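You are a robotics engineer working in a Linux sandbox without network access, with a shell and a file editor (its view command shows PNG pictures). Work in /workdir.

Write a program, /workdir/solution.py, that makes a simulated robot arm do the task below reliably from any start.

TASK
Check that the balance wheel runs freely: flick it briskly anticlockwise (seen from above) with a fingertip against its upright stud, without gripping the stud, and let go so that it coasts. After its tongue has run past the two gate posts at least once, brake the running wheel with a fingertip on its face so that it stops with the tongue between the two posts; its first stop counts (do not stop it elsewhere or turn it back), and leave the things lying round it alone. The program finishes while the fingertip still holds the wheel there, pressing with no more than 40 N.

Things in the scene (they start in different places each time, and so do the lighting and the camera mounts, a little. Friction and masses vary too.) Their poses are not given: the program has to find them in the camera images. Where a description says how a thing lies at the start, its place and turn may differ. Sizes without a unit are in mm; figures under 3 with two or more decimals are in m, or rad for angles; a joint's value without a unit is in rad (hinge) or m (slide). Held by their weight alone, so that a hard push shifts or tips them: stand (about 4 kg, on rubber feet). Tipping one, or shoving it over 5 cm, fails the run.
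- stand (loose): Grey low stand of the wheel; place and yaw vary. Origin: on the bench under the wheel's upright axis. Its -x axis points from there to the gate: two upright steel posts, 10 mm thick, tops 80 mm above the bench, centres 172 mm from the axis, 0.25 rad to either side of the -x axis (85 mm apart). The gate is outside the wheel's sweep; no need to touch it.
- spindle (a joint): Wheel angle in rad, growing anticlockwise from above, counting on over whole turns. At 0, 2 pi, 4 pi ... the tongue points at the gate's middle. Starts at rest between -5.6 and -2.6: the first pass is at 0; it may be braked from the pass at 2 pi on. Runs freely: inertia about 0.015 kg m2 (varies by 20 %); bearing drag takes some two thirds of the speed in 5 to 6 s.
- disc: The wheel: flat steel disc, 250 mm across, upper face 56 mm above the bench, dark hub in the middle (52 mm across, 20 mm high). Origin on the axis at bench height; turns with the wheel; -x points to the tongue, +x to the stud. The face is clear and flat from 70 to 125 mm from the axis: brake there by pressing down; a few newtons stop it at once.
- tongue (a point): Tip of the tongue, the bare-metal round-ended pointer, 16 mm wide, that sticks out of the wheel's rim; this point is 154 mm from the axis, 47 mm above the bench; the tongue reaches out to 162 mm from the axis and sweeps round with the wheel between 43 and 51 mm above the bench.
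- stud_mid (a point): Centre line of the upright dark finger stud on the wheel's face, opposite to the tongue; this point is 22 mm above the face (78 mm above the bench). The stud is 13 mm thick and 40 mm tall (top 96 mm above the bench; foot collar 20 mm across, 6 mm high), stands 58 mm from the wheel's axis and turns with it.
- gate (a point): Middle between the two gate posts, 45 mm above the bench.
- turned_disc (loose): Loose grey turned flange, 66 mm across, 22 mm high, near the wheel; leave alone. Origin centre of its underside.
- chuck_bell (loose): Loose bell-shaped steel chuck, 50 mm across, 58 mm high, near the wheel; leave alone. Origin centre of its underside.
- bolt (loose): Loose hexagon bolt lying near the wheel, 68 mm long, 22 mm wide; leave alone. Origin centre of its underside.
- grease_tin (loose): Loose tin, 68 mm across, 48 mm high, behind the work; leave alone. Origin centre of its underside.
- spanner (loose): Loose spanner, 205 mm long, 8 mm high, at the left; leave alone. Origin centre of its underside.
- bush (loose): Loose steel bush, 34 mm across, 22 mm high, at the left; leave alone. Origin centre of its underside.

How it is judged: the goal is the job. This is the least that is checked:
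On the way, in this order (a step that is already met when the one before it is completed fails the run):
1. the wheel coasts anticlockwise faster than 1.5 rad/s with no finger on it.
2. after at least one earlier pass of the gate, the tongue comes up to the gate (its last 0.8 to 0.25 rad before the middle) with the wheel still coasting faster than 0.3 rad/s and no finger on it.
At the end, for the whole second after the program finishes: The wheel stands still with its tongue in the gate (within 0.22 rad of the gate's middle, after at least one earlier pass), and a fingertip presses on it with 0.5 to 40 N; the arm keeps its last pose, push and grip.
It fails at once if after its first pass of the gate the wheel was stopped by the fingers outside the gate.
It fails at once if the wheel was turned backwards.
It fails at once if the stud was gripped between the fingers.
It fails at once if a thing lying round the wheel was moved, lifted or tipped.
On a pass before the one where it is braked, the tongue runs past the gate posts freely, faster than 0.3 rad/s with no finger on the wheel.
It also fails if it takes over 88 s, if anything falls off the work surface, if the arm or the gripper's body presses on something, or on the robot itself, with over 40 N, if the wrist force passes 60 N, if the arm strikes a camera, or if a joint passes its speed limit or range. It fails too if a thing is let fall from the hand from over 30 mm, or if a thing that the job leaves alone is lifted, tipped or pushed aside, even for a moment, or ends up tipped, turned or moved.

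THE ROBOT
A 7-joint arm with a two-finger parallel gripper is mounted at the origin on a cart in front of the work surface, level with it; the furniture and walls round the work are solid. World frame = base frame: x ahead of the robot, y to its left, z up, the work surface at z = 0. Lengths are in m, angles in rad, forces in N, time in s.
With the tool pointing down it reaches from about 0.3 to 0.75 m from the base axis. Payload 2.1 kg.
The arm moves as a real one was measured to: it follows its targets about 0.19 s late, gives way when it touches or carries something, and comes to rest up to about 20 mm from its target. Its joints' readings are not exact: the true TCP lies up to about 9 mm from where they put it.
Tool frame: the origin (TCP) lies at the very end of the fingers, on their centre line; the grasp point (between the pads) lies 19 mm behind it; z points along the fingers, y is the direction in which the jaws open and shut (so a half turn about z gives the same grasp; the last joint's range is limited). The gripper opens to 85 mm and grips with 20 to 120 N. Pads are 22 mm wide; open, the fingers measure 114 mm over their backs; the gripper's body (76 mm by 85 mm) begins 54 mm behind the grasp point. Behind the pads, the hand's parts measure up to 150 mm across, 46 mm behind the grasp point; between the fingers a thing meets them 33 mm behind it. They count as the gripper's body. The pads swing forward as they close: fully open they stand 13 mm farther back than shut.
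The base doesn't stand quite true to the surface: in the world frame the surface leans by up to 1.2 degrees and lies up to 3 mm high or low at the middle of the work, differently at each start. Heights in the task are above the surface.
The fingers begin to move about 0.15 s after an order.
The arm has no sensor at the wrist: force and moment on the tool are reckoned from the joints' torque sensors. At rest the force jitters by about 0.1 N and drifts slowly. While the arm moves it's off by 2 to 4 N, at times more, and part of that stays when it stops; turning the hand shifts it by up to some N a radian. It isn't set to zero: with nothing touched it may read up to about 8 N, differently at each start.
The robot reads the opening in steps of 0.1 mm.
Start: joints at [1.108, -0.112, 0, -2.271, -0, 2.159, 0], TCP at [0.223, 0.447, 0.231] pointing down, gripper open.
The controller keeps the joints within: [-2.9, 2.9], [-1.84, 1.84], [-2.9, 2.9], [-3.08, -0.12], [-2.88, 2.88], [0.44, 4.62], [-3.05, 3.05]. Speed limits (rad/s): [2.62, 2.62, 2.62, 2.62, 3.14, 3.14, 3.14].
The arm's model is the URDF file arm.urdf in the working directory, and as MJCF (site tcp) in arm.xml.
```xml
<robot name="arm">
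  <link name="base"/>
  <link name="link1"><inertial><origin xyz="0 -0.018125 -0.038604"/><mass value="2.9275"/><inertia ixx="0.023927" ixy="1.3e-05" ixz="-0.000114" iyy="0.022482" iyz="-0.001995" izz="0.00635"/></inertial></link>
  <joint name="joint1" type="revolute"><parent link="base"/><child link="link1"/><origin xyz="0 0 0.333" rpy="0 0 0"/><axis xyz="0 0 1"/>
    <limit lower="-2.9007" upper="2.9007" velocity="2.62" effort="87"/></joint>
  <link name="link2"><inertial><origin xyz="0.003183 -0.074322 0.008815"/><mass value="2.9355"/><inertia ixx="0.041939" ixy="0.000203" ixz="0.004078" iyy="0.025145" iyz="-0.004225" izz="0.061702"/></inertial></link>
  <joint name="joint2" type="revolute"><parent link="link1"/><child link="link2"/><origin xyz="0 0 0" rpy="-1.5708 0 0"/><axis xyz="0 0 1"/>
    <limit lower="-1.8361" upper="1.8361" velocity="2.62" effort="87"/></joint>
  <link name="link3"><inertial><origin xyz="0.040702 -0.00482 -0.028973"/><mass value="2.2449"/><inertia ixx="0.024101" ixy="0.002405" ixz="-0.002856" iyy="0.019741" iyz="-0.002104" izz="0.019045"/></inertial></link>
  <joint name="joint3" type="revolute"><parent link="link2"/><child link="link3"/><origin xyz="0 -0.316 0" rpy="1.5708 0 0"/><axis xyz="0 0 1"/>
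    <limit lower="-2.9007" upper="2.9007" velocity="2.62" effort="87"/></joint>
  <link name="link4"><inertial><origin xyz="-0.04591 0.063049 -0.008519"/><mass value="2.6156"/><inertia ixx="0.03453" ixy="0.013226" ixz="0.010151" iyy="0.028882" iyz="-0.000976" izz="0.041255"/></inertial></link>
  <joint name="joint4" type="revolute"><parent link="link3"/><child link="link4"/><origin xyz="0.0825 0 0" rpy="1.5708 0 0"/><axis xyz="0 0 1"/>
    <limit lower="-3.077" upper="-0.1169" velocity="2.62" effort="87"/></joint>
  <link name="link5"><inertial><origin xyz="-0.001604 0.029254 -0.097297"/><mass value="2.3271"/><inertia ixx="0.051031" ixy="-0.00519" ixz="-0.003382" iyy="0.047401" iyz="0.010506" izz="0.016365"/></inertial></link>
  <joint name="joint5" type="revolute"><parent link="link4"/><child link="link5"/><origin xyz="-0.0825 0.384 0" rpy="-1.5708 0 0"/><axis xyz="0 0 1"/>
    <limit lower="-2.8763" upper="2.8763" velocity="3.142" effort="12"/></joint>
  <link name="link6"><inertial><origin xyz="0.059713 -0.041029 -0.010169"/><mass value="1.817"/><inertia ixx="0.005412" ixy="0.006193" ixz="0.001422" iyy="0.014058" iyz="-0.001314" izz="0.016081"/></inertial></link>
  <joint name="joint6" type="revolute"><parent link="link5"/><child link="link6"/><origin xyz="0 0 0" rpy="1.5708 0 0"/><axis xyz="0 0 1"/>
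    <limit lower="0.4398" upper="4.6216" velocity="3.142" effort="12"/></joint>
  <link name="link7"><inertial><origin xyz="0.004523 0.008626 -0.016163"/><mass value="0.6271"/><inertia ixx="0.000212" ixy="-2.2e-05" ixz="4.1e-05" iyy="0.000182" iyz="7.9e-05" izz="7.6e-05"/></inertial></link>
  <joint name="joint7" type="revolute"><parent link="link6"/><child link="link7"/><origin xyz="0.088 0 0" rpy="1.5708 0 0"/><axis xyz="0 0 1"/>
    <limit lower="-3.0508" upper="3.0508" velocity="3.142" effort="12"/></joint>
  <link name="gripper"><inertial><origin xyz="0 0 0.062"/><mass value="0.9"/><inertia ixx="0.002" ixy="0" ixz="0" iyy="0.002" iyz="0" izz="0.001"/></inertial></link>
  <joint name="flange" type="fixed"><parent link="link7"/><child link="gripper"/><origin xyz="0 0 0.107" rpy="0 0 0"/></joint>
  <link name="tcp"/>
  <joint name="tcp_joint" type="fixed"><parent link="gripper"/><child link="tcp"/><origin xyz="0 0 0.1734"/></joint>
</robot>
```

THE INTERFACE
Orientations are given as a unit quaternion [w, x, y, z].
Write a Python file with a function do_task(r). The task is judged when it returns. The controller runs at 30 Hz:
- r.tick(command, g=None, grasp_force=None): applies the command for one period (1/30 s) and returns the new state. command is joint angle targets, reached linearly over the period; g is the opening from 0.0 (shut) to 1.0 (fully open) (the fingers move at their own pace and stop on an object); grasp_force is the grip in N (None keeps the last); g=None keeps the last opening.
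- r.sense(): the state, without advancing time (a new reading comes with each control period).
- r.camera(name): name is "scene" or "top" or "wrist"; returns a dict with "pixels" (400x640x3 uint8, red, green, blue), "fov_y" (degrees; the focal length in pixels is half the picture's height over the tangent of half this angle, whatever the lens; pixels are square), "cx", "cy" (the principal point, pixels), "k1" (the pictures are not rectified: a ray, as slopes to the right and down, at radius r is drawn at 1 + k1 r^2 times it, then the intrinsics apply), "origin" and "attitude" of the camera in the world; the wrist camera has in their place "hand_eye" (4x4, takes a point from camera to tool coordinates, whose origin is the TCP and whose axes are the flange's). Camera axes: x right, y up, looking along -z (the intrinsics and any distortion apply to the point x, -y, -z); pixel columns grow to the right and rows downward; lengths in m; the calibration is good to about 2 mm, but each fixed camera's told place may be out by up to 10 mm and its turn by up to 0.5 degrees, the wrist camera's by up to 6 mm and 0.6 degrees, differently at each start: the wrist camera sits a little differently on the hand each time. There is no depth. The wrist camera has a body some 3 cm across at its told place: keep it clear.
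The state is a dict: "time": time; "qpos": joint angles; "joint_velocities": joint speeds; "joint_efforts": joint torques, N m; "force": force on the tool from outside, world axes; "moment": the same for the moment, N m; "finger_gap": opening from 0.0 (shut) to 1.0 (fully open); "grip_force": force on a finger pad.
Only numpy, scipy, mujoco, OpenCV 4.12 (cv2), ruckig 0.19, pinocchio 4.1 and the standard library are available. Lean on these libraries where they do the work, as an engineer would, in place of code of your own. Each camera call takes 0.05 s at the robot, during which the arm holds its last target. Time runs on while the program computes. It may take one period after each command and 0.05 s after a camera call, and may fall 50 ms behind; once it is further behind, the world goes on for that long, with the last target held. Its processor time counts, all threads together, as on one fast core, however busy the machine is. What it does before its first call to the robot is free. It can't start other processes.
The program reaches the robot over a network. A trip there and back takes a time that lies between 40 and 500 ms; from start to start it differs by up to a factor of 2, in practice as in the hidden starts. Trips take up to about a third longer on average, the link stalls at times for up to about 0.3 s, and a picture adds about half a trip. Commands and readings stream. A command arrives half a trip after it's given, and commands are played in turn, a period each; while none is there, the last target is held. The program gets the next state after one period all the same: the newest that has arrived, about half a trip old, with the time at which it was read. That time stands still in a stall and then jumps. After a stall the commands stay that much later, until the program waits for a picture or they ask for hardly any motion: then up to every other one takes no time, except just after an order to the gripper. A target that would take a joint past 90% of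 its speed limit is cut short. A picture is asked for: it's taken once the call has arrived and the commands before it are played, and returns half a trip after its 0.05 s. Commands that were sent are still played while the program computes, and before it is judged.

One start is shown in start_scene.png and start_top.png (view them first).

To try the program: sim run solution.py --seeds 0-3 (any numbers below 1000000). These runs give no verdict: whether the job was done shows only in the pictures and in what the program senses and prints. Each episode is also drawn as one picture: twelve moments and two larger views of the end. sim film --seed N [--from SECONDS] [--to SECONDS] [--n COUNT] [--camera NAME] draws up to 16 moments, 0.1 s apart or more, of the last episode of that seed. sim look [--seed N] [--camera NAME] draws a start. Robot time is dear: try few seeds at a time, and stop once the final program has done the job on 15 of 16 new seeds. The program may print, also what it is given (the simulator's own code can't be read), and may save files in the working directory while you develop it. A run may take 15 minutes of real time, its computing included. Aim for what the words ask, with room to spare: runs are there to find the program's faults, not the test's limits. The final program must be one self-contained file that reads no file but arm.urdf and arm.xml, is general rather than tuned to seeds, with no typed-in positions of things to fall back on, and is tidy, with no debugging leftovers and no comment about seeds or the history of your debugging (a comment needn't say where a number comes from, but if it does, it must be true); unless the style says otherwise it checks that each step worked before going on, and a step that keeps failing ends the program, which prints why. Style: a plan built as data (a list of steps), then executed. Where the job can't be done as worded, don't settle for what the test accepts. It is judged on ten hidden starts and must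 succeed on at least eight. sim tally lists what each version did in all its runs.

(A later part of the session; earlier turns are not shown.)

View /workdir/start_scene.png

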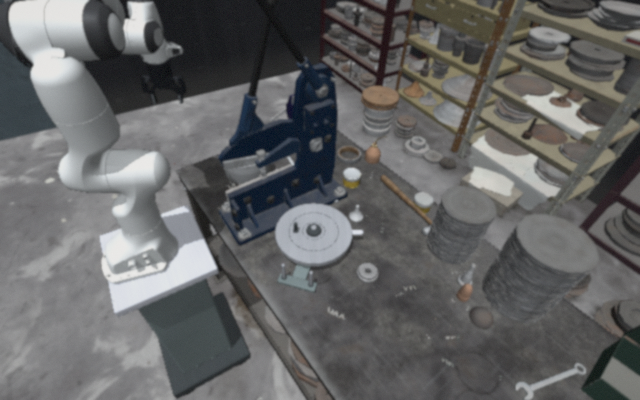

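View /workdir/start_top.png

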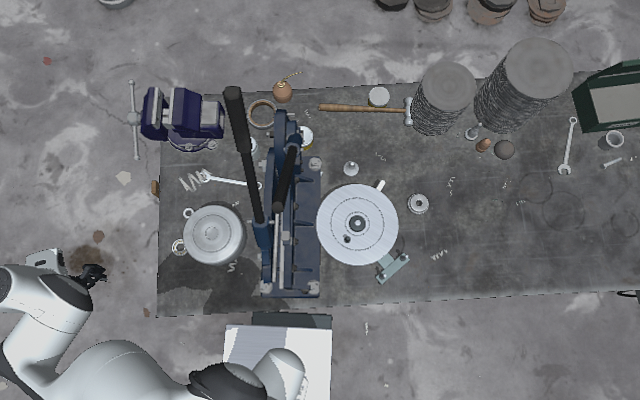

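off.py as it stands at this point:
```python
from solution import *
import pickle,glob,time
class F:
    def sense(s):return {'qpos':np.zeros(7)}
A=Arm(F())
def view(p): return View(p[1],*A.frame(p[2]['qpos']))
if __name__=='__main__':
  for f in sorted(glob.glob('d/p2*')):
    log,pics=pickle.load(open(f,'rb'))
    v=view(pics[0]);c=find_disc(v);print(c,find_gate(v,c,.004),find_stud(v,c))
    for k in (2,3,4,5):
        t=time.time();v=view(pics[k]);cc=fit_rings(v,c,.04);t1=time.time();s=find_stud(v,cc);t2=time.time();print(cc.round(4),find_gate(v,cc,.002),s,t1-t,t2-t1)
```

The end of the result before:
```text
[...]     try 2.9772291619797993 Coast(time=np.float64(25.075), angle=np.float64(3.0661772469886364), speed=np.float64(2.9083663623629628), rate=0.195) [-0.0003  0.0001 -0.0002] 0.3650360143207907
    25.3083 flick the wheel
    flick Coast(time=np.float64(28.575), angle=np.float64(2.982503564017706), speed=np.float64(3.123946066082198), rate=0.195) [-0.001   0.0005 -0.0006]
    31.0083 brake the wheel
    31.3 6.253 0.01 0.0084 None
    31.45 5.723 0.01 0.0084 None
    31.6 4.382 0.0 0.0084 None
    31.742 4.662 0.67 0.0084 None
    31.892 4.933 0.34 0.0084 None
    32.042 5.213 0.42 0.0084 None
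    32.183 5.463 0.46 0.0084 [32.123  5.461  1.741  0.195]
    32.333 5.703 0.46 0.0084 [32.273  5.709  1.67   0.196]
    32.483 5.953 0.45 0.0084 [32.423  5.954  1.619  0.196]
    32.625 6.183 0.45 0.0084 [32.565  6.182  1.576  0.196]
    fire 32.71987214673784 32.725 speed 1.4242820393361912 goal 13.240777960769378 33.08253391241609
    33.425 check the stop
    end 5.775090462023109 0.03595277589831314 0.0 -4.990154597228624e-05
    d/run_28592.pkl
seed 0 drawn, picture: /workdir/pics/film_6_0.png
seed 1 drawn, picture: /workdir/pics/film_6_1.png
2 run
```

View /workdir/pics/film_6_0.png

View /workdir/pics/film_6_1.png

```bash
cd /workdir; sim film --seed 1 --from 27.4 --to 29.4 --n 12 --camera top;sim film --seed 1 --from 27.4 --to 29.4 --n 12 --camera wrist; sim film --seed 0 --from 24.6 --to 26.2 --n 12 --camera scene
```

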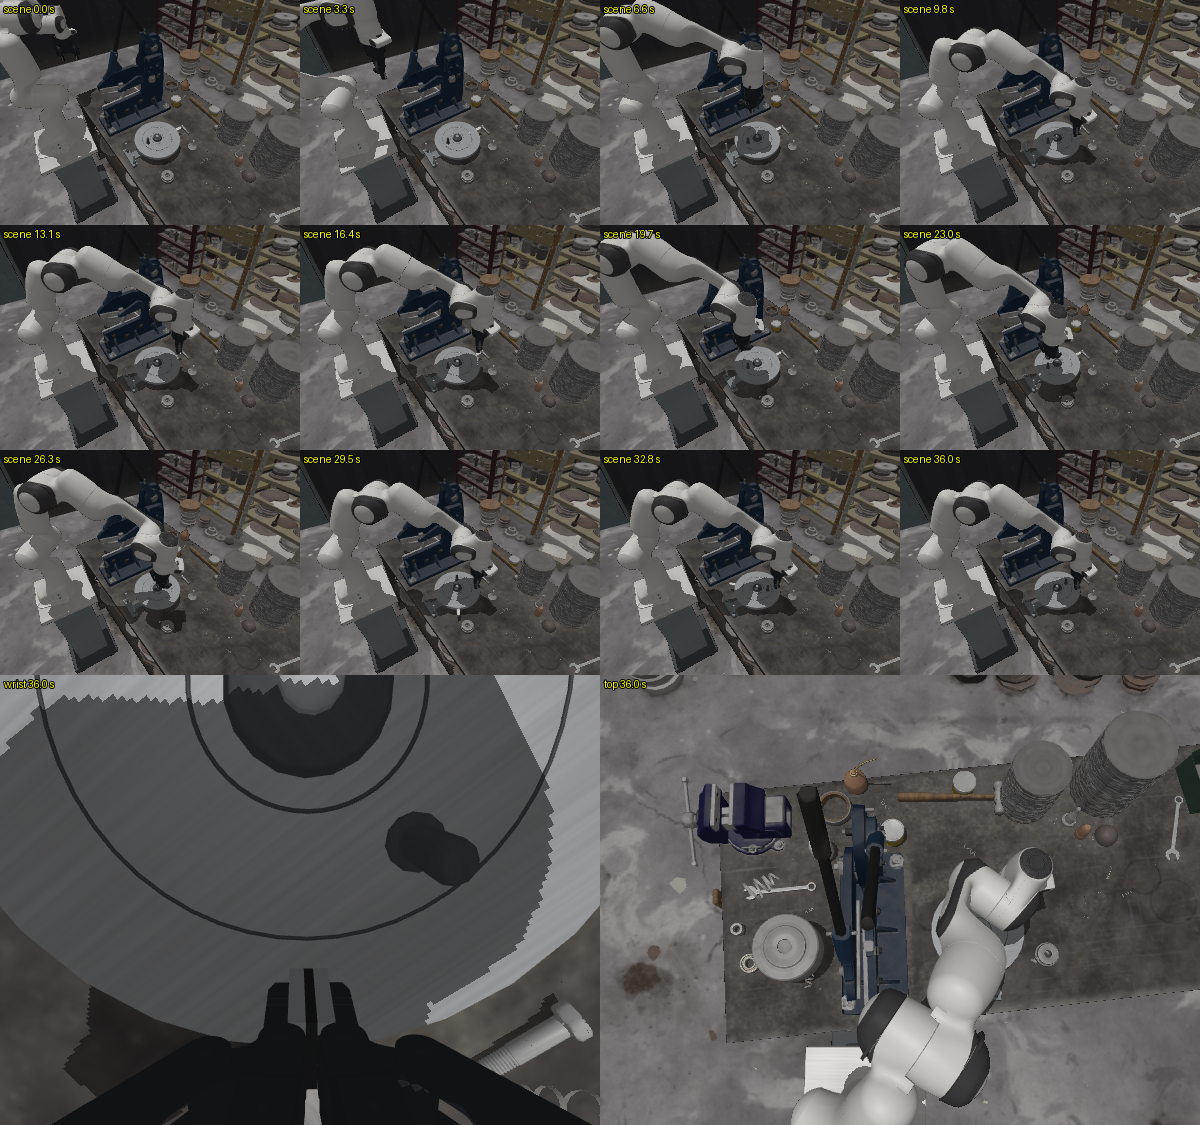

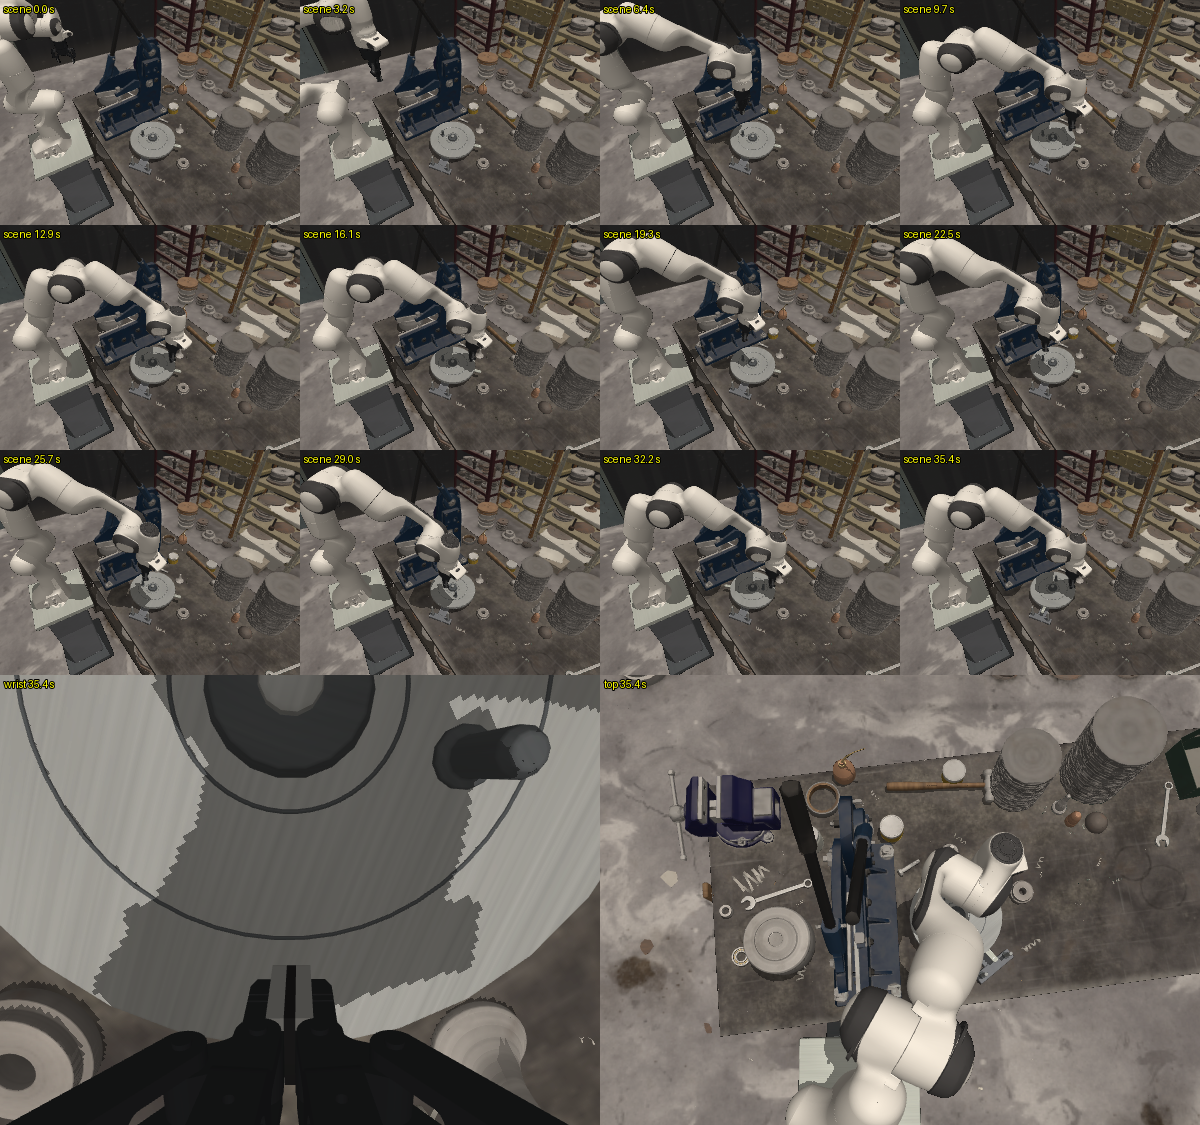

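```text
picture: /workdir/pics/part_0_1.png
picture: /workdir/pics/part_1_1.png
picture: /workdir/pics/part_2_0.png
```

View /workdir/pics/part_0_1.png

View /workdir/pics/part_1_1.png

```bash
cd /workdir; cat > fl.py <<'E'
from off import *
import sys
def dump(f,t0,t1,c,mid):
    log,pics=pickle.load(open(f,'rb'));c=np.array(c);o,a=heading(np.array(mid)),heading(np.array(mid+np.pi/2));B=np.array([o,a,UP]);last=None
    for q,s in log:
        if t0<s['time']<t1:
            p=B@(A.frame(s['qpos'])[0]-c);v=B@(A.frame(s['qpos']+1e-3*s['joint_velocities'])[0]-A.frame(s['qpos'])[0])*1e3
            print(round(s['time'],3),(1e3*B@(A.frame(q)[0]-c)).round(1),(1e3*p).round(1),round(v[1]*1e3),(B@s['force']).round(1))
if __name__=='__main__':
    dump('d/run_26908.pkl',20.9,22.2,[.454,-.3114,.0595],3.1616+.45);print()
    dump('d/run_26908.pkl',24.4,26.4,[.454,-.3114,.0595],3.1616+.45);print()
    dump('d/run_28592.pkl',27.6,29.,[.4676,-.2761,.0591],2.251+.45);print()
    dump('d/run_26908.pkl',10.5,12.6,[.454,-.3114,.0595],-.6);print()
    dump('d/run_26908.pkl',33.3,34.4,[.454,-.3114,.0595],-.6);print()
E
python3 fl.py
```

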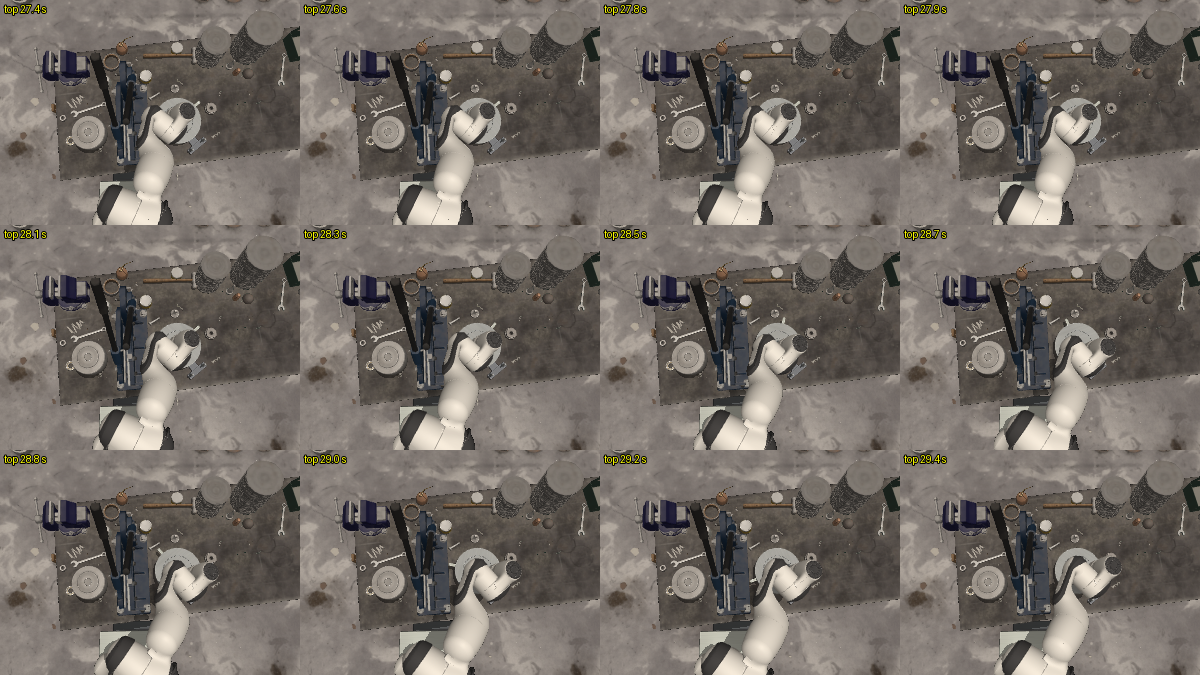

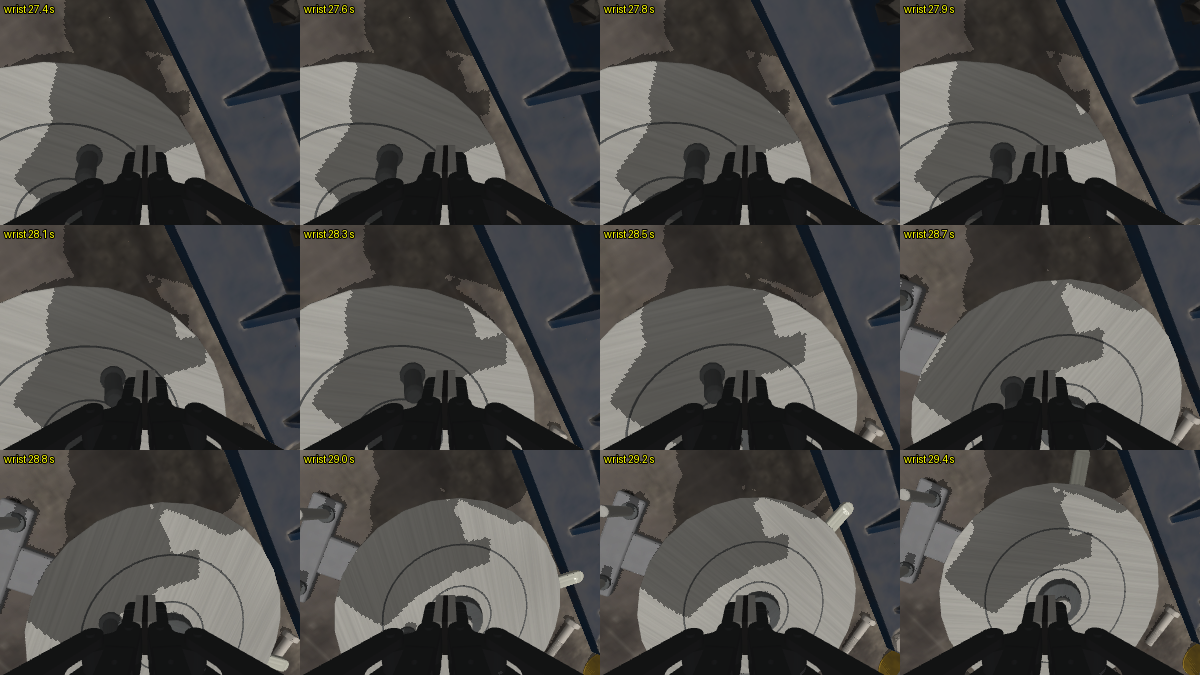

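```text
20.925 [ 55.  -62.9  60. ] [ 58.4 -76.6  56.3] 5 [-5.6  0.5 -4.3]
20.958 [ 55.  -61.4  60. ] [ 58.3 -76.4  56.3] 6 [-5.8  0.7 -4. ]
20.992 [ 55.  -59.9  60. ] [ 58.2 -76.2  56.4] 6 [-5.5  0.6 -4. ]
21.017 [ 55.  -58.4  60. ] [ 58.2 -76.   56.6] 11 [-5.5  0.2 -4.1]
21.058 [ 55.  -56.9  60. ] [ 57.9 -75.4  56.9] 18 [-4.9  0.4 -4.3]
21.092 [ 55.  -55.4  60. ] [ 57.7 -74.7  57.3] 24 [-5.2  0.6 -4.2]
21.125 [ 55.  -53.9  60. ] [ 57.4 -73.8  57.8] 31 [-4.8  0.  -4.2]
21.158 [ 55.  -52.4  60. ] [ 57.2 -72.7  58.2] 36 [-4.9  0.2 -3.9]
21.192 [ 55.  -50.9  60. ] [ 57.  -71.4  58.6] 41 [-5.  -0.  -3.4]
21.225 [ 55.  -49.4  60. ] [ 56.8 -70.   58.9] 43 [-5.  -0.1 -2.8]
21.25 [ 55.  -47.9  60. ] [ 56.7 -68.9  59.1] 45 [-4.7  0.  -3. ]
21.292 [ 55.  -46.4  60. ] [ 56.6 -67.   59.3] 48 [-5.  -1.  -4.1]
21.325 [ 55.  -44.8  60. ] [ 56.6 -65.3  59.4] 50 [-4.4 -1.1 -3.7]
21.358 [ 55.  -42.9  60. ] [ 56.5 -63.7  59.4] 50 [-4.6 -0.6 -2.4]
21.392 [ 55.  -40.5  60. ] [ 56.5 -62.   59.3] 51 [-4.5  0.1 -2.7]
21.425 [ 55.  -37.6  60. ] [ 56.5 -60.3  59.2] 50 [-6.1 -0.7 -3.9]
21.458 [ 55.  -34.1  60. ] [ 56.5 -58.7  59. ] 51 [-5.1 -1.5 -4.7]
21.492 [ 55.  -29.8  60. ] [ 56.4 -57.   58.9] 50 [-4.8 -1.2 -4.5]
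21.525 [ 55. -25.  60.] [ 56.4 -55.3  58.7] 52 [-5.3 -1.1 -4.7]
21.558 [ 55.  -19.6  60. ] [ 56.3 -53.5  58.5] 55 [-5.3 -0.1 -5.6]
21.592 [ 55.  -13.9  60. ] [ 56.2 -51.6  58.3] 60 [-5.3  0.2 -5.4]
21.625 [55. -8. 60.] [ 56.  -49.5  58.2] 68 [-4.7  0.2 -5.2]
21.658 [55.  -2.1 60. ] [ 55.9 -47.   58.2] 79 [-5.2 -1.1 -5.6]
21.692 [55.   3.7 60. ] [ 55.7 -44.1  58.2] 93 [-4.5 -0.9 -4.5]
21.725 [55.  9. 60.] [ 55.4 -40.7  58.3] 110 [-4.7 -0.5 -4.5]
21.758 [55.  13.7 60.2] [ 55.2 -36.8  58.5] 122 [-6.2 -1.4 -4. ]
21.792 [55.  17.6 61.3] [ 55.  -32.6  58.7] 131 [-5.7 -1.4 -3.7]
21.825 [55.  20.8 63.8] [ 54.8 -28.   59. ] 143 [-5.  -0.5 -3.7]
21.858 [55.  23.1 67.9] [ 54.6 -23.   59.3] 154 [-3.9  0.6 -4. ]
21.892 [55.  24.5 73.5] [ 54.5 -17.9  59.6] 160 [-4.5  0.9 -4.1]
21.925 [55.  25.3 80.2] [ 54.4 -12.5  59.9] 163 [-4.7 -0.1 -2.8]
21.958 [55.  25.6 87.5] [54.3 -7.1 60.1] 159 [-4.4 -0.9 -5. ]
21.992 [55.  25.6 94.7] [54.2 -1.9 60.3] 152 [-4.3  0.  -4.1]
22.025 [ 55.   25.6 101.4] [54.2  2.9 60.6] 138 [-4.4  0.6 -4.3]
22.058 [ 55.   25.6 107. ] [54.1  7.3 61.3] 122 [-4.2  0.5 -4.4]
22.092 [ 55.   25.6 111.2] [54.  11.1 62.4] 104 [-4.3  0.7 -5.3]
22.125 [ 55.   25.6 113.7] [53.8 14.3 64.4] 86 [-4.8  1.2 -6.1]
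22.158 [ 55.   25.6 114.8] [53.4 16.9 67.2] 69 [-4.1  1.5 -6.1]
22.183 [ 55.   25.6 115. ] [53.1 18.5 70. ] 58 [-4.6  1.8 -6.5]

24.425 [ 55.2 -61.2  20.8] [ 61.1 -74.6  16.8] 5 [-5.3  1.8 -4. ]
24.458 [ 55.2 -59.7  20.8] [ 61.1 -74.4  16.9] 6 [-4.8  1.6 -4.6]
24.492 [ 55.2 -58.2  20.8] [ 60.9 -74.1  17.1] 11 [-4.9  0.9 -4.5]
24.525 [ 55.2 -56.8  20.8] [ 60.7 -73.6  17.4] 17 [-4.7  0.4 -4.6]
24.55 [ 55.2 -55.3  20.8] [ 60.5 -73.1  17.8] 21 [-5.1  0.  -4.6]
24.592 [ 55.2 -53.8  20.8] [ 60.1 -72.1  18.4] 29 [-5.4 -0.3 -3.7]
24.625 [ 55.2 -52.3  20.8] [ 59.6 -71.   18.9] 34 [-5.2  0.1 -4.1]
24.658 [ 55.2 -50.8  20.8] [ 59.1 -69.9  19.4] 35 [-4.6 -0.7 -3.7]
24.692 [ 55.2 -49.3  20.8] [ 58.6 -68.6  19.8] 38 [-3.9 -1.1 -3.7]
24.725 [ 55.2 -47.8  20.8] [ 58.  -67.3  20.1] 40 [-3.1 -1.2 -3.6]
24.758 [ 55.2 -46.3  20.8] [ 57.5 -65.9  20.4] 44 [-3.5 -1.5 -4.3]
24.792 [ 55.2 -44.8  20.8] [ 57.  -64.4  20.5] 43 [-3.9 -1.3 -3.7]
24.825 [ 55.2 -43.2  20.8] [ 56.6 -63.   20.6] 47 [-4.4 -0.5 -4.4]
24.858 [ 55.2 -41.3  20.8] [ 56.3 -61.4  20.6] 46 [-4.4 -0.2 -4.1]
24.883 [ 55.2 -39.   20.8] [ 56.  -60.2  20.5] 48 [-3.5 -0.7 -4.1]
24.925 [ 55.2 -36.2  20.8] [ 55.8 -58.2  20.4] 47 [-4.1 -0.6 -4. ]
24.958 [ 55.2 -32.8  20.8] [ 55.6 -56.6  20.2] 48 [-4.  -0.2 -4.3]
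24.992 [ 55.2 -28.7  20.8] [ 55.5 -54.9  20. ] 49 [-4.7  0.8 -4.2]
25.025 [ 55.2 -24.1  20.8] [ 55.4 -53.2  19.8] 52 [-4.7  1.  -4.6]
25.058 [ 55.2 -19.   20.8] [ 55.3 -51.4  19.6] 48 [-4.   0.2 -3.8]
25.092 [ 55.2 -13.6  20.8] [ 55.4 -50.6  19.3] 13 [-2.5 -4.1 -0.6]
25.125 [55.2 -8.  20.8] [ 55.7 -49.8  19.2] 32 [-1.9 -3.1 -2.1]
25.158 [55.2 -2.4 20.8] [ 56.1 -48.6  19.2] 42 [-1.7 -3.6 -2.8]
25.192 [55.2  3.1 20.8] [ 56.7 -47.   19.2] 52 [-1.3 -4.3 -3.9]
25.225 [55.2  8.1 20.8] [ 57.5 -45.1  19.2] 61 [-0.1 -4.7 -3.5]
25.258 [55.2 12.6 21. ] [ 58.3 -42.8  19.2] 75 [ 0.  -4.7 -3.4]
25.292 [55.2 16.4 22.1] [ 59.2 -39.9  19.3] 94 [-0.3 -4.9 -2.8]
25.325 [55.2 19.4 24.6] [ 60.  -36.5  19.3] 112 [-0.3 -6.4 -3.3]
25.358 [55.2 21.6 28.7] [ 60.6 -32.4  19.4] 133 [-1.4 -4.2 -4.5]
25.392 [55.2 23.  34.3] [ 61.1 -27.7  19.4] 152 [-2.3 -2.3 -3.7]
25.425 [55.2 23.7 41. ] [ 61.1 -22.4  19.5] 168 [-2.6 -2.6 -4.4]
25.458 [55.2 24.  48.3] [ 60.8 -16.6  19.7] 179 [-2.4 -1.8 -5.2]
25.492 [55.2 24.  55.5] [ 60.1 -10.6  19.9] 182 [-3.7 -0.7 -3.4]
25.525 [55.2 24.  62.2] [59.  -4.6 20.4] 178 [-3.7 -0.6 -3.8]
25.558 [55.2 24.  67.8] [57.7  1.1 21.4] 161 [-3.5  1.1 -4.7]
25.592 [55.2 24.  72. ] [56.5  6.1 22.9] 137 [-5.1  1.7 -5. ]
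25.625 [55.2 24.  74.5] [55.4 10.3 25.2] 112 [-4.5  1.3 -4.6]
25.658 [55.2 24.  75.6] [54.3 13.7 28.3] 90 [-5.1  1.2 -5.3]
25.692 [55.2 24.  75.8] [53.4 16.4 32.2] 75 [-4.1  0.8 -4.1]
25.725 [55.2 24.  75.8] [52.5 18.8 36.8] 69 [-4.   0.6 -3.5]
25.758 [55.  24.1 75.8] [51.6 20.9 41.6] 60 [-4.8  1.1 -3.5]
25.792 [54.5 24.4 75.8] [50.8 22.8 46.6] 51 [-4.5  1.1 -3.7]
25.825 [53.7 24.9 75.7] [50.1 24.3 51.5] 42 [-4.5  1.  -4.1]
25.858 [52.4 25.7 75.7] [49.6 25.5 56. ] 32 [-4.1 -0.1 -4. ]
25.883 [50.6 26.8 75.6] [49.2 26.2 59.1] 24 [-4.3  1.1 -3.6]
25.917 [48.2 28.3 75.5] [48.9 26.8 62.5] 15 [-5.2  0.9 -3.5]
25.958 [45.3 30.1 75.3] [48.7 27.2 65.7] 7 [-4.7  2.2 -2.8]
25.992 [41.9 32.2 75.2] [48.6 27.3 67.5] 2 [-4.3  1.2 -1.9]
26.025 [38.  34.6 75. ] [48.5 27.4 68.6] 5 [-5.   0.3 -2. ]
26.058 [33.6 37.4 74.8] [48.5 27.6 69.1] 6 [-4.8  0.8 -1.9]
26.092 [28.7 40.4 74.6] [48.5 27.8 69.3] 3 [-4.8  1.6 -3.4]
26.125 [23.5 43.6 74.3] [48.6 27.8 69.3] 5 [-4.7  1.1 -3.5]
26.158 [18.1 47.  74.1] [48.6 27.9 69.4] 4 [-3.8  2.2 -4.7]
26.192 [12.4 50.5 73.8] [48.3 28.2 69.6] 9 [-3.   1.1 -4.6]
26.225 [ 6.6 54.1 73.6] [47.4 28.6 70.1] 15 [-2.9  1.  -5. ]
26.258 [ 0.7 57.7 73.3] [45.8 29.3 70.7] 24 [-2.9  1.2 -5.3]
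26.292 [-5.1 61.3 73. ] [43.6 30.3 71.4] 35 [-2.8  1.1 -6. ]
26.325 [-10.8  64.8  72.8] [40.5 31.7 72.3] 50 [-1.9  1.2 -4.9]
26.358 [-16.2  68.2  72.5] [36.7 33.6 73.1] 63 [-2.9  2.1 -5. ]
26.392 [-21.4  71.4  72.3] [32.2 35.9 73.8] 74 [-2.5  1.6 -3.8]

27.608 [ 52.8 -58.7  23.7] [ 55.7 -69.3  19.2] 6 [ 2.4  4.5 -1.9]
27.642 [ 52.8 -57.2  23.7] [ 55.7 -69.   19.2] 11 [ 2.5  4.1 -2.1]
27.675 [ 52.8 -55.7  23.7] [ 55.6 -68.4  19.2] 20 [ 2.2  4.5 -1.8]
27.708 [ 52.8 -54.2  23.7] [ 55.6 -67.7  19.2] 27 [ 2.3  3.7 -1.6]
27.742 [ 52.8 -52.7  23.7] [ 55.6 -66.7  19.2] 33 [ 3.  4. -1.]
27.775 [ 52.8 -51.2  23.7] [ 55.5 -65.5  19.2] 41 [ 2.5  3.5 -1. ]
27.808 [ 52.8 -49.7  23.7] [ 55.5 -64.1  19.2] 44 [ 2.9  2.9 -1. ]
27.842 [ 52.8 -48.2  23.7] [ 55.5 -62.6  19.2] 48 [ 2.8  3.1 -1.6]
27.875 [ 52.8 -46.7  23.7] [ 55.4 -61.   19.2] 50 [ 2.8  2.8 -2.1]
27.908 [ 52.8 -45.2  23.7] [ 55.4 -59.3  19.2] 50 [ 2.8  2.6 -2.5]
27.942 [ 52.8 -43.6  23.7] [ 55.4 -57.6  19.2] 51 [ 3.4  2.6 -2.1]
27.975 [ 52.8 -41.7  23.7] [ 55.3 -55.9  19.2] 50 [ 3.3  3.  -1.6]
28.008 [ 52.8 -39.4  23.7] [ 55.3 -54.2  19.2] 49 [ 2.4  3.4 -1. ]
28.042 [ 52.8 -36.6  23.7] [ 55.3 -52.6  19.2] 48 [ 2.1  3.3 -1.6]
28.075 [ 52.8 -33.1  23.7] [ 55.3 -51.   19.2] 29 [ 1.6 -1.  -2.2]
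28.108 [ 52.8 -29.1  23.7] [ 55.3 -50.4  19.2] 21 [ 4.2  1.1 -1.4]
28.142 [ 52.8 -24.4  23.7] [ 55.3 -49.6  19.2] 27 [ 1.5  3.  -1.4]
28.175 [ 52.8 -19.2  23.7] [ 55.3 -48.5  19.2] 40 [ 1.5  2.7 -2.3]
28.208 [ 52.8 -13.7  23.7] [ 55.3 -46.9  19.2] 53 [ 1.4  2.1 -2.6]
28.242 [52.8 -8.  23.7] [ 55.3 -44.9  19.2] 54 [ 5.7 -1.1 -0.3]
28.275 [52.8 -2.3 23.7] [ 55.8 -43.1  19.2] 58 [ 4.9  0.2 -0.7]
28.308 [52.8  3.2 23.7] [ 55.8 -40.9  19.2] 77 [ 3.4  0.7 -1.5]
28.342 [52.8  8.4 23.7] [ 55.9 -38.1  19.2] 92 [ 4.2 -0.1 -0.4]
28.375 [52.8 12.9 23.8] [ 56.2 -34.8  19.1] 105 [ 4.8 -0.  -0.7]
28.408 [52.8 16.7 24.9] [ 56.4 -31.   19.1] 123 [ 4.5  1.2 -1.5]
28.442 [52.8 19.8 27.5] [ 56.6 -26.6  19.1] 140 [ 5.   1.2 -0.2]
28.475 [52.8 22.  31.6] [ 56.8 -21.7  19.1] 155 [4.4 0.9 0.3]
28.508 [52.8 23.4 37.2] [ 57.  -16.4  19.3] 165 [ 3.3  1.6 -1.7]
28.542 [52.8 24.2 43.9] [ 56.6 -10.7  19.6] 174 [ 3.   3.  -3.2]
28.575 [52.8 24.4 51.2] [55.9 -4.9 20.2] 177 [ 2.1  2.6 -2.6]
28.608 [52.8 24.4 58.4] [55.   0.9 21. ] 169 [ 1.5  2.7 -3. ]
28.642 [52.8 24.4 65.1] [54.4  6.3 22.1] 158 [ 3.3  4.1 -2.6]
28.675 [52.8 24.4 70.7] [53.9 11.2 23.5] 140 [ 3.4  4.6 -3.1]
28.708 [52.8 24.4 74.8] [53.5 15.5 25.3] 117 [ 3.7  4.5 -3.9]
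28.742 [52.8 24.4 77.4] [53.  18.9 27.7] 90 [ 3.   4.6 -4.2]
28.775 [52.8 24.4 78.5] [52.3 21.4 30.9] 62 [ 2.2  5.4 -3.6]
28.808 [52.8 24.4 78.7] [51.5 23.1 34.9] 38 [ 1.9  5.5 -3.1]
28.842 [52.7 24.4 78.7] [50.5 24.  39.6] 18 [ 3.7  4.4 -3.9]
28.875 [52.4 24.4 78.7] [49.4 24.3 44.8] 3 [ 3.3  3.9 -3.3]
28.908 [51.8 24.3 78.6] [48.3 24.2 50.2] -8 [ 1.9  3.7 -3.5]
28.942 [50.5 24.2 78.6] [47.3 24.  55.5] -10 [ 2.1  3.2 -2.7]
28.975 [48.6 24.  78.5] [46.6 23.7 60.3] -5 [ 1.8  3.9 -0.7]

10.508 [96.9  4.1 18.2] [93.1  4.9 21.5] 1 [ 7.  -0.7 -3.7]
10.542 [96.9  4.1 17.7] [93.1  4.9 21.1] 0 [ 7.  -0.9 -3.8]
10.575 [96.9  4.1 17.2] [93.1  4.9 20.7] -1 [ 6.9 -1.  -3.7]
10.608 [96.9  4.1 16.6] [93.2  4.9 20.3] 0 [ 7.2 -0.8 -3.6]
10.642 [96.9  4.1 16.1] [93.2  4.9 19.8] 0 [ 7.4 -1.  -3.7]
10.675 [96.9  4.1 15.6] [93.2  4.9 19.2] 0 [ 7.3 -0.7 -3.6]
10.708 [96.9  4.1 15. ] [93.2  4.9 18.6] 1 [ 7.2 -0.6 -3.4]
10.742 [96.9  4.1 14.5] [93.2  4.9 18. ] 0 [ 7.  -0.4 -3.4]
10.775 [96.9  4.1 14. ] [93.2  4.9 17.3] 0 [ 6.6 -0.4 -3.2]
10.808 [96.9  4.1 13.4] [93.3  4.9 16.7] -1 [ 6.7 -0.4 -3.1]
10.842 [96.9  4.1 12.9] [93.3  4.9 16.1] 1 [ 6.6 -0.1 -2.8]
10.875 [96.9  4.1 12.4] [93.3  4.9 15.5] 0 [ 6.2 -0.2 -3. ]
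10.908 [96.9  4.1 11.8] [93.3  4.9 14.9] 2 [ 6.7  0.2 -3.3]
10.942 [96.9  4.1 11.3] [93.3  4.9 14.3] -1 [ 6.4 -0.  -3.9]
10.967 [96.9  4.1 10.8] [93.3  4.9 13.9] 0 [ 6.5  0.3 -3.8]
11.008 [96.9  4.1 10.2] [93.4  4.9 13.2] 1 [ 6.7  0.3 -4.5]
11.042 [96.9  4.1  9.7] [93.4  4.9 12.7] -1 [ 6.6  0.1 -4.2]
11.075 [96.9  4.1  9.2] [93.4  4.9 12.1] 1 [ 6.2 -0.1 -4.6]
11.108 [96.9  4.1  8.6] [93.4  4.9 11.6] 0 [ 6.3 -0.5 -4.7]
11.142 [96.9  4.1  8.1] [93.4  4.9 11.1] -1 [ 6.2 -0.8 -4.3]
11.175 [96.9  4.1  7.6] [93.5  4.9 10.6] 0 [ 6.3 -0.7 -4.9]
11.208 [96.9  4.1  7. ] [93.5  4.9 10.1] 3 [ 6.3 -0.4 -5. ]
11.242 [96.9  4.1  6.5] [93.5  4.9  9.6] -2 [ 6.2 -0.8 -5.3]
11.275 [96.9  4.1  6. ] [93.5  4.9  9. ] 1 [ 5.6 -1.2 -5.3]
11.308 [96.9  4.1  5.4] [93.5  4.9  8.5] 1 [ 5.7 -0.8 -5.3]
11.342 [96.9  4.1  4.9] [93.6  4.9  8. ] 0 [ 5.4 -0.6 -5.5]
11.375 [96.9  4.1  4.4] [93.6  4.9  7.5] 2 [ 5.7 -1.1 -5.1]
11.408 [96.9  4.1  3.8] [93.6  4.9  7. ] -1 [ 5.8 -0.6 -5.1]
11.442 [96.9  4.1  3.3] [93.6  4.9  6.4] 0 [ 5.9 -0.6 -5.3]
11.475 [96.9  4.1  2.8] [93.6  4.9  5.9] -3 [ 5.9 -0.4 -5.6]
11.508 [96.9  4.1  2.2] [93.6  4.9  5.4] -1 [ 5.8 -0.3 -5.4]
11.542 [96.9  4.1  1.7] [93.6  4.9  4.8] -3 [ 6.  0. -5.]
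11.575 [96.9  4.1  1.2] [93.7  4.9  4.3] -1 [ 6.1  0.1 -5. ]
11.608 [96.9  4.1  0.6] [93.7  4.9  3.8] 2 [ 5.7 -0.  -4.7]
11.642 [96.9  4.1  0.1] [93.7  4.9  3.2] 1 [ 5.6 -0.2 -4.4]
11.675 [96.9  4.1 -0.4] [93.7  4.9  2.7] 1 [ 6.2 -0.4 -4.8]
11.708 [96.9  4.1 -1. ] [93.7  4.9  2.2] 1 [ 6.5  0.3 -4.6]
11.742 [96.9  4.1 -1.5] [93.7  4.9  1.6] 1 [ 6.7  0.  -4.7]
11.775 [96.9  4.1 -2. ] [93.7  4.9  1.1] 2 [ 6.7  0.4 -4.6]
11.808 [96.9  4.1 -2.6] [93.7  4.9  0.6] -1 [ 6.8  0.4 -4.9]
11.842 [96.9  4.1 -3.1] [93.7  4.9  0. ] -1 [ 6.   0.  -0.5]
11.875 [96.9  4.1 -3.6] [93.8  4.8 -0. ] 0 [ 4.4  0.3 -1.3]
11.908 [96.9  4.1 -4.2] [93.8  4.8 -0. ] 0 [4.9 0.2 0.7]
11.942 [96.9  4.1 -4.7] [93.8  4.8 -0. ] -1 [ 4.5  0.7 -0.4]
11.975 [96.9  4.1 -4.7] [93.8  4.8 -0. ] -1 [ 5.   0.3 -0.9]
12.008 [96.9  4.1 -4.4] [93.8  4.8 -0. ] 0 [ 5.1  0.2 -0.3]
12.042 [96.9  4.1 -3.7] [93.8  4.8 -0. ] 0 [ 4.8  0.3 -0.4]
12.075 [96.9  4.1 -2.4] [93.8  4.7 -0. ] 0 [ 4.8  0.5 -0.6]
12.108 [96.9  4.1 -0.5] [93.8  4.7 -0. ] 0 [ 5.   0.4 -0.4]
12.142 [96.9  4.1  2.2] [93.8  4.7 -0. ] 0 [ 4.9  0.4 -0.6]
12.175 [96.9  4.1  5.5] [93.8  4.7 -0. ] 0 [ 5.   0.2 -0.6]
12.208 [96.9  4.1  9.5] [93.8  4.7 -0. ] 0 [ 4.7  0.3 -0.3]
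12.242 [96.9  4.1 14.1] [93.8  4.7 -0. ] 0 [ 4.9  0.4 -0.7]
12.267 [96.9  4.1 19.3] [93.8  4.7 -0. ] 0 [ 5.   0.1 -0.5]
12.308 [96.9  4.1 24.9] [93.8  4.7 -0. ] 0 [ 4.7  0.3 -0.4]
12.342 [96.9  4.1 30.9] [93.8  4.7  0.1] -1 [ 5.2  0.4 -1.9]
12.375 [96.9  4.1 37. ] [93.9  4.7  0.2] -1 [ 5.6  0.5 -4.2]
12.408 [96.9  4.1 43.3] [94.   4.7  0.3] 2 [ 6.6  0.3 -6. ]
12.442 [96.9  4.1 49.4] [94.4  4.7  0.8] 0 [ 6.6  1.  -6.3]
12.475 [96.9  4.1 55.4] [95.2  4.7  1.9] 2 [ 7.2  0.7 -6.1]
12.508 [96.9  4.1 61. ] [96.3  4.8  3.6] 2 [ 7.4  1.4 -6.5]
12.542 [96.9  4.1 66.2] [97.7  4.8  6.1] 1 [ 6.9  0.5 -6.6]
12.575 [96.9  4.1 70.8] [98.9  4.8  9.5] 2 [ 6.5  1.1 -6.2]

33.308 [100.   -0.1  15.1] [96.9  2.4  8.3] -1 [ 5.9  0.  -4.2]
33.342 [100.   -0.1   7.7] [96.9  2.4  8.3] 0 [ 5.9 -0.1 -4.1]
33.375 [100.   -0.1   0.4] [96.9  2.4  8.3] -1 [ 5.8  0.1 -4.1]
33.408 [100.   -0.1  -6.9] [96.9  2.4  8.3] 1 [ 6.   0.1 -4.3]
33.433 [100.   -0.1  -6.9] [96.9  2.4  8.3] 1 [ 6.1 -0.1 -4. ]
33.475 [100.   -0.1  -6.9] [96.9  2.4  8.3] 1 [ 6.  -0.  -4.2]
33.508 [100.   -0.1  -6.9] [96.9  2.4  8.3] 0 [ 5.4 -0.  -3.9]
33.533 [100.   -0.1  -6.9] [97.1  2.4  8.1] 1 [ 5.5 -0.1 -3.6]
33.575 [100.   -0.1  -6.9] [97.5  2.4  7.2] 0 [ 5.9 -0.1 -3.4]
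33.608 [100.   -0.1  -6.9] [97.9  2.3  5.7] -2 [ 6.8 -0.  -3.3]
33.642 [100.   -0.1  -6.9] [98.1  2.3  3.5] -2 [ 6.2  0.4 -4.3]
33.675 [100.   -0.1  -6.9] [98.1  2.3  1. ] -2 [ 6.7  0.5 -4.5]
33.708 [100.   -0.1  -6.9] [98.4  2.7 -0.6] 16 [-3.9  2.1 23. ]
33.742 [100.   -0.1  -6.9] [98.5  3.  -0.1] 4 [ 6.1  0.9 -2.5]
33.775 [100.   -0.1  -6.9] [98.6  3.  -0.2] -5 [4.3 1.2 3.3]
33.808 [100.   -0.1  -6.9] [98.6  2.9 -0.2] -3 [3.6 0.3 2. ]
33.842 [100.   -0.1  -6.9] [98.6  2.8 -0.2] -2 [4.1 0.2 2. ]
33.875 [100.   -0.1  -6.9] [98.6  2.8 -0.2] -1 [3.9 0.3 2.6]
33.908 [100.   -0.1  -6.9] [98.6  2.8 -0.2] 0 [4.1 0.4 2.4]
33.933 [100.   -0.1  -6.9] [98.6  2.8 -0.2] 0 [3.7 0.3 2.4]
33.975 [100.   -0.1  -6.9] [98.6  2.8 -0.2] -2 [ 4.  -0.   2.4]
34.008 [100.   -0.1  -6.9] [98.6  2.8 -0.2] 0 [4.  0.2 2.4]
34.042 [100.   -0.1  -6.9] [98.6  2.8 -0.2] 0 [4.  0.4 2.5]
34.067 [100.   -0.1  -6.9] [98.6  2.8 -0.2] 0 [3.7 0.1 2.3]
34.108 [100.   -0.1  -6.9] [98.6  2.8 -0.2] 0 [3.5 0.3 2.6]
34.142 [100.   -0.1  -6.9] [98.6  2.8 -0.2] 1 [4.  0.2 2.6]
34.175 [100.   -0.1  -6.9] [98.6  2.8 -0.2] -1 [3.8 0.4 2.9]
34.208 [100.   -0.1  -6.9] [98.6  2.8 -0.2] 0 [3.8 0.2 2.6]
34.242 [100.   -0.1  -6.9] [98.6  2.8 -0.2] 1 [3.9 0.4 2.6]
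34.275 [100.   -0.1  -6.9] [98.6  2.8 -0.2] -1 [4.  0.3 2.6]
34.308 [100.   -0.1  -6.9] [98.6  2.8 -0.2] -1 [3.8 0.2 2.6]
```

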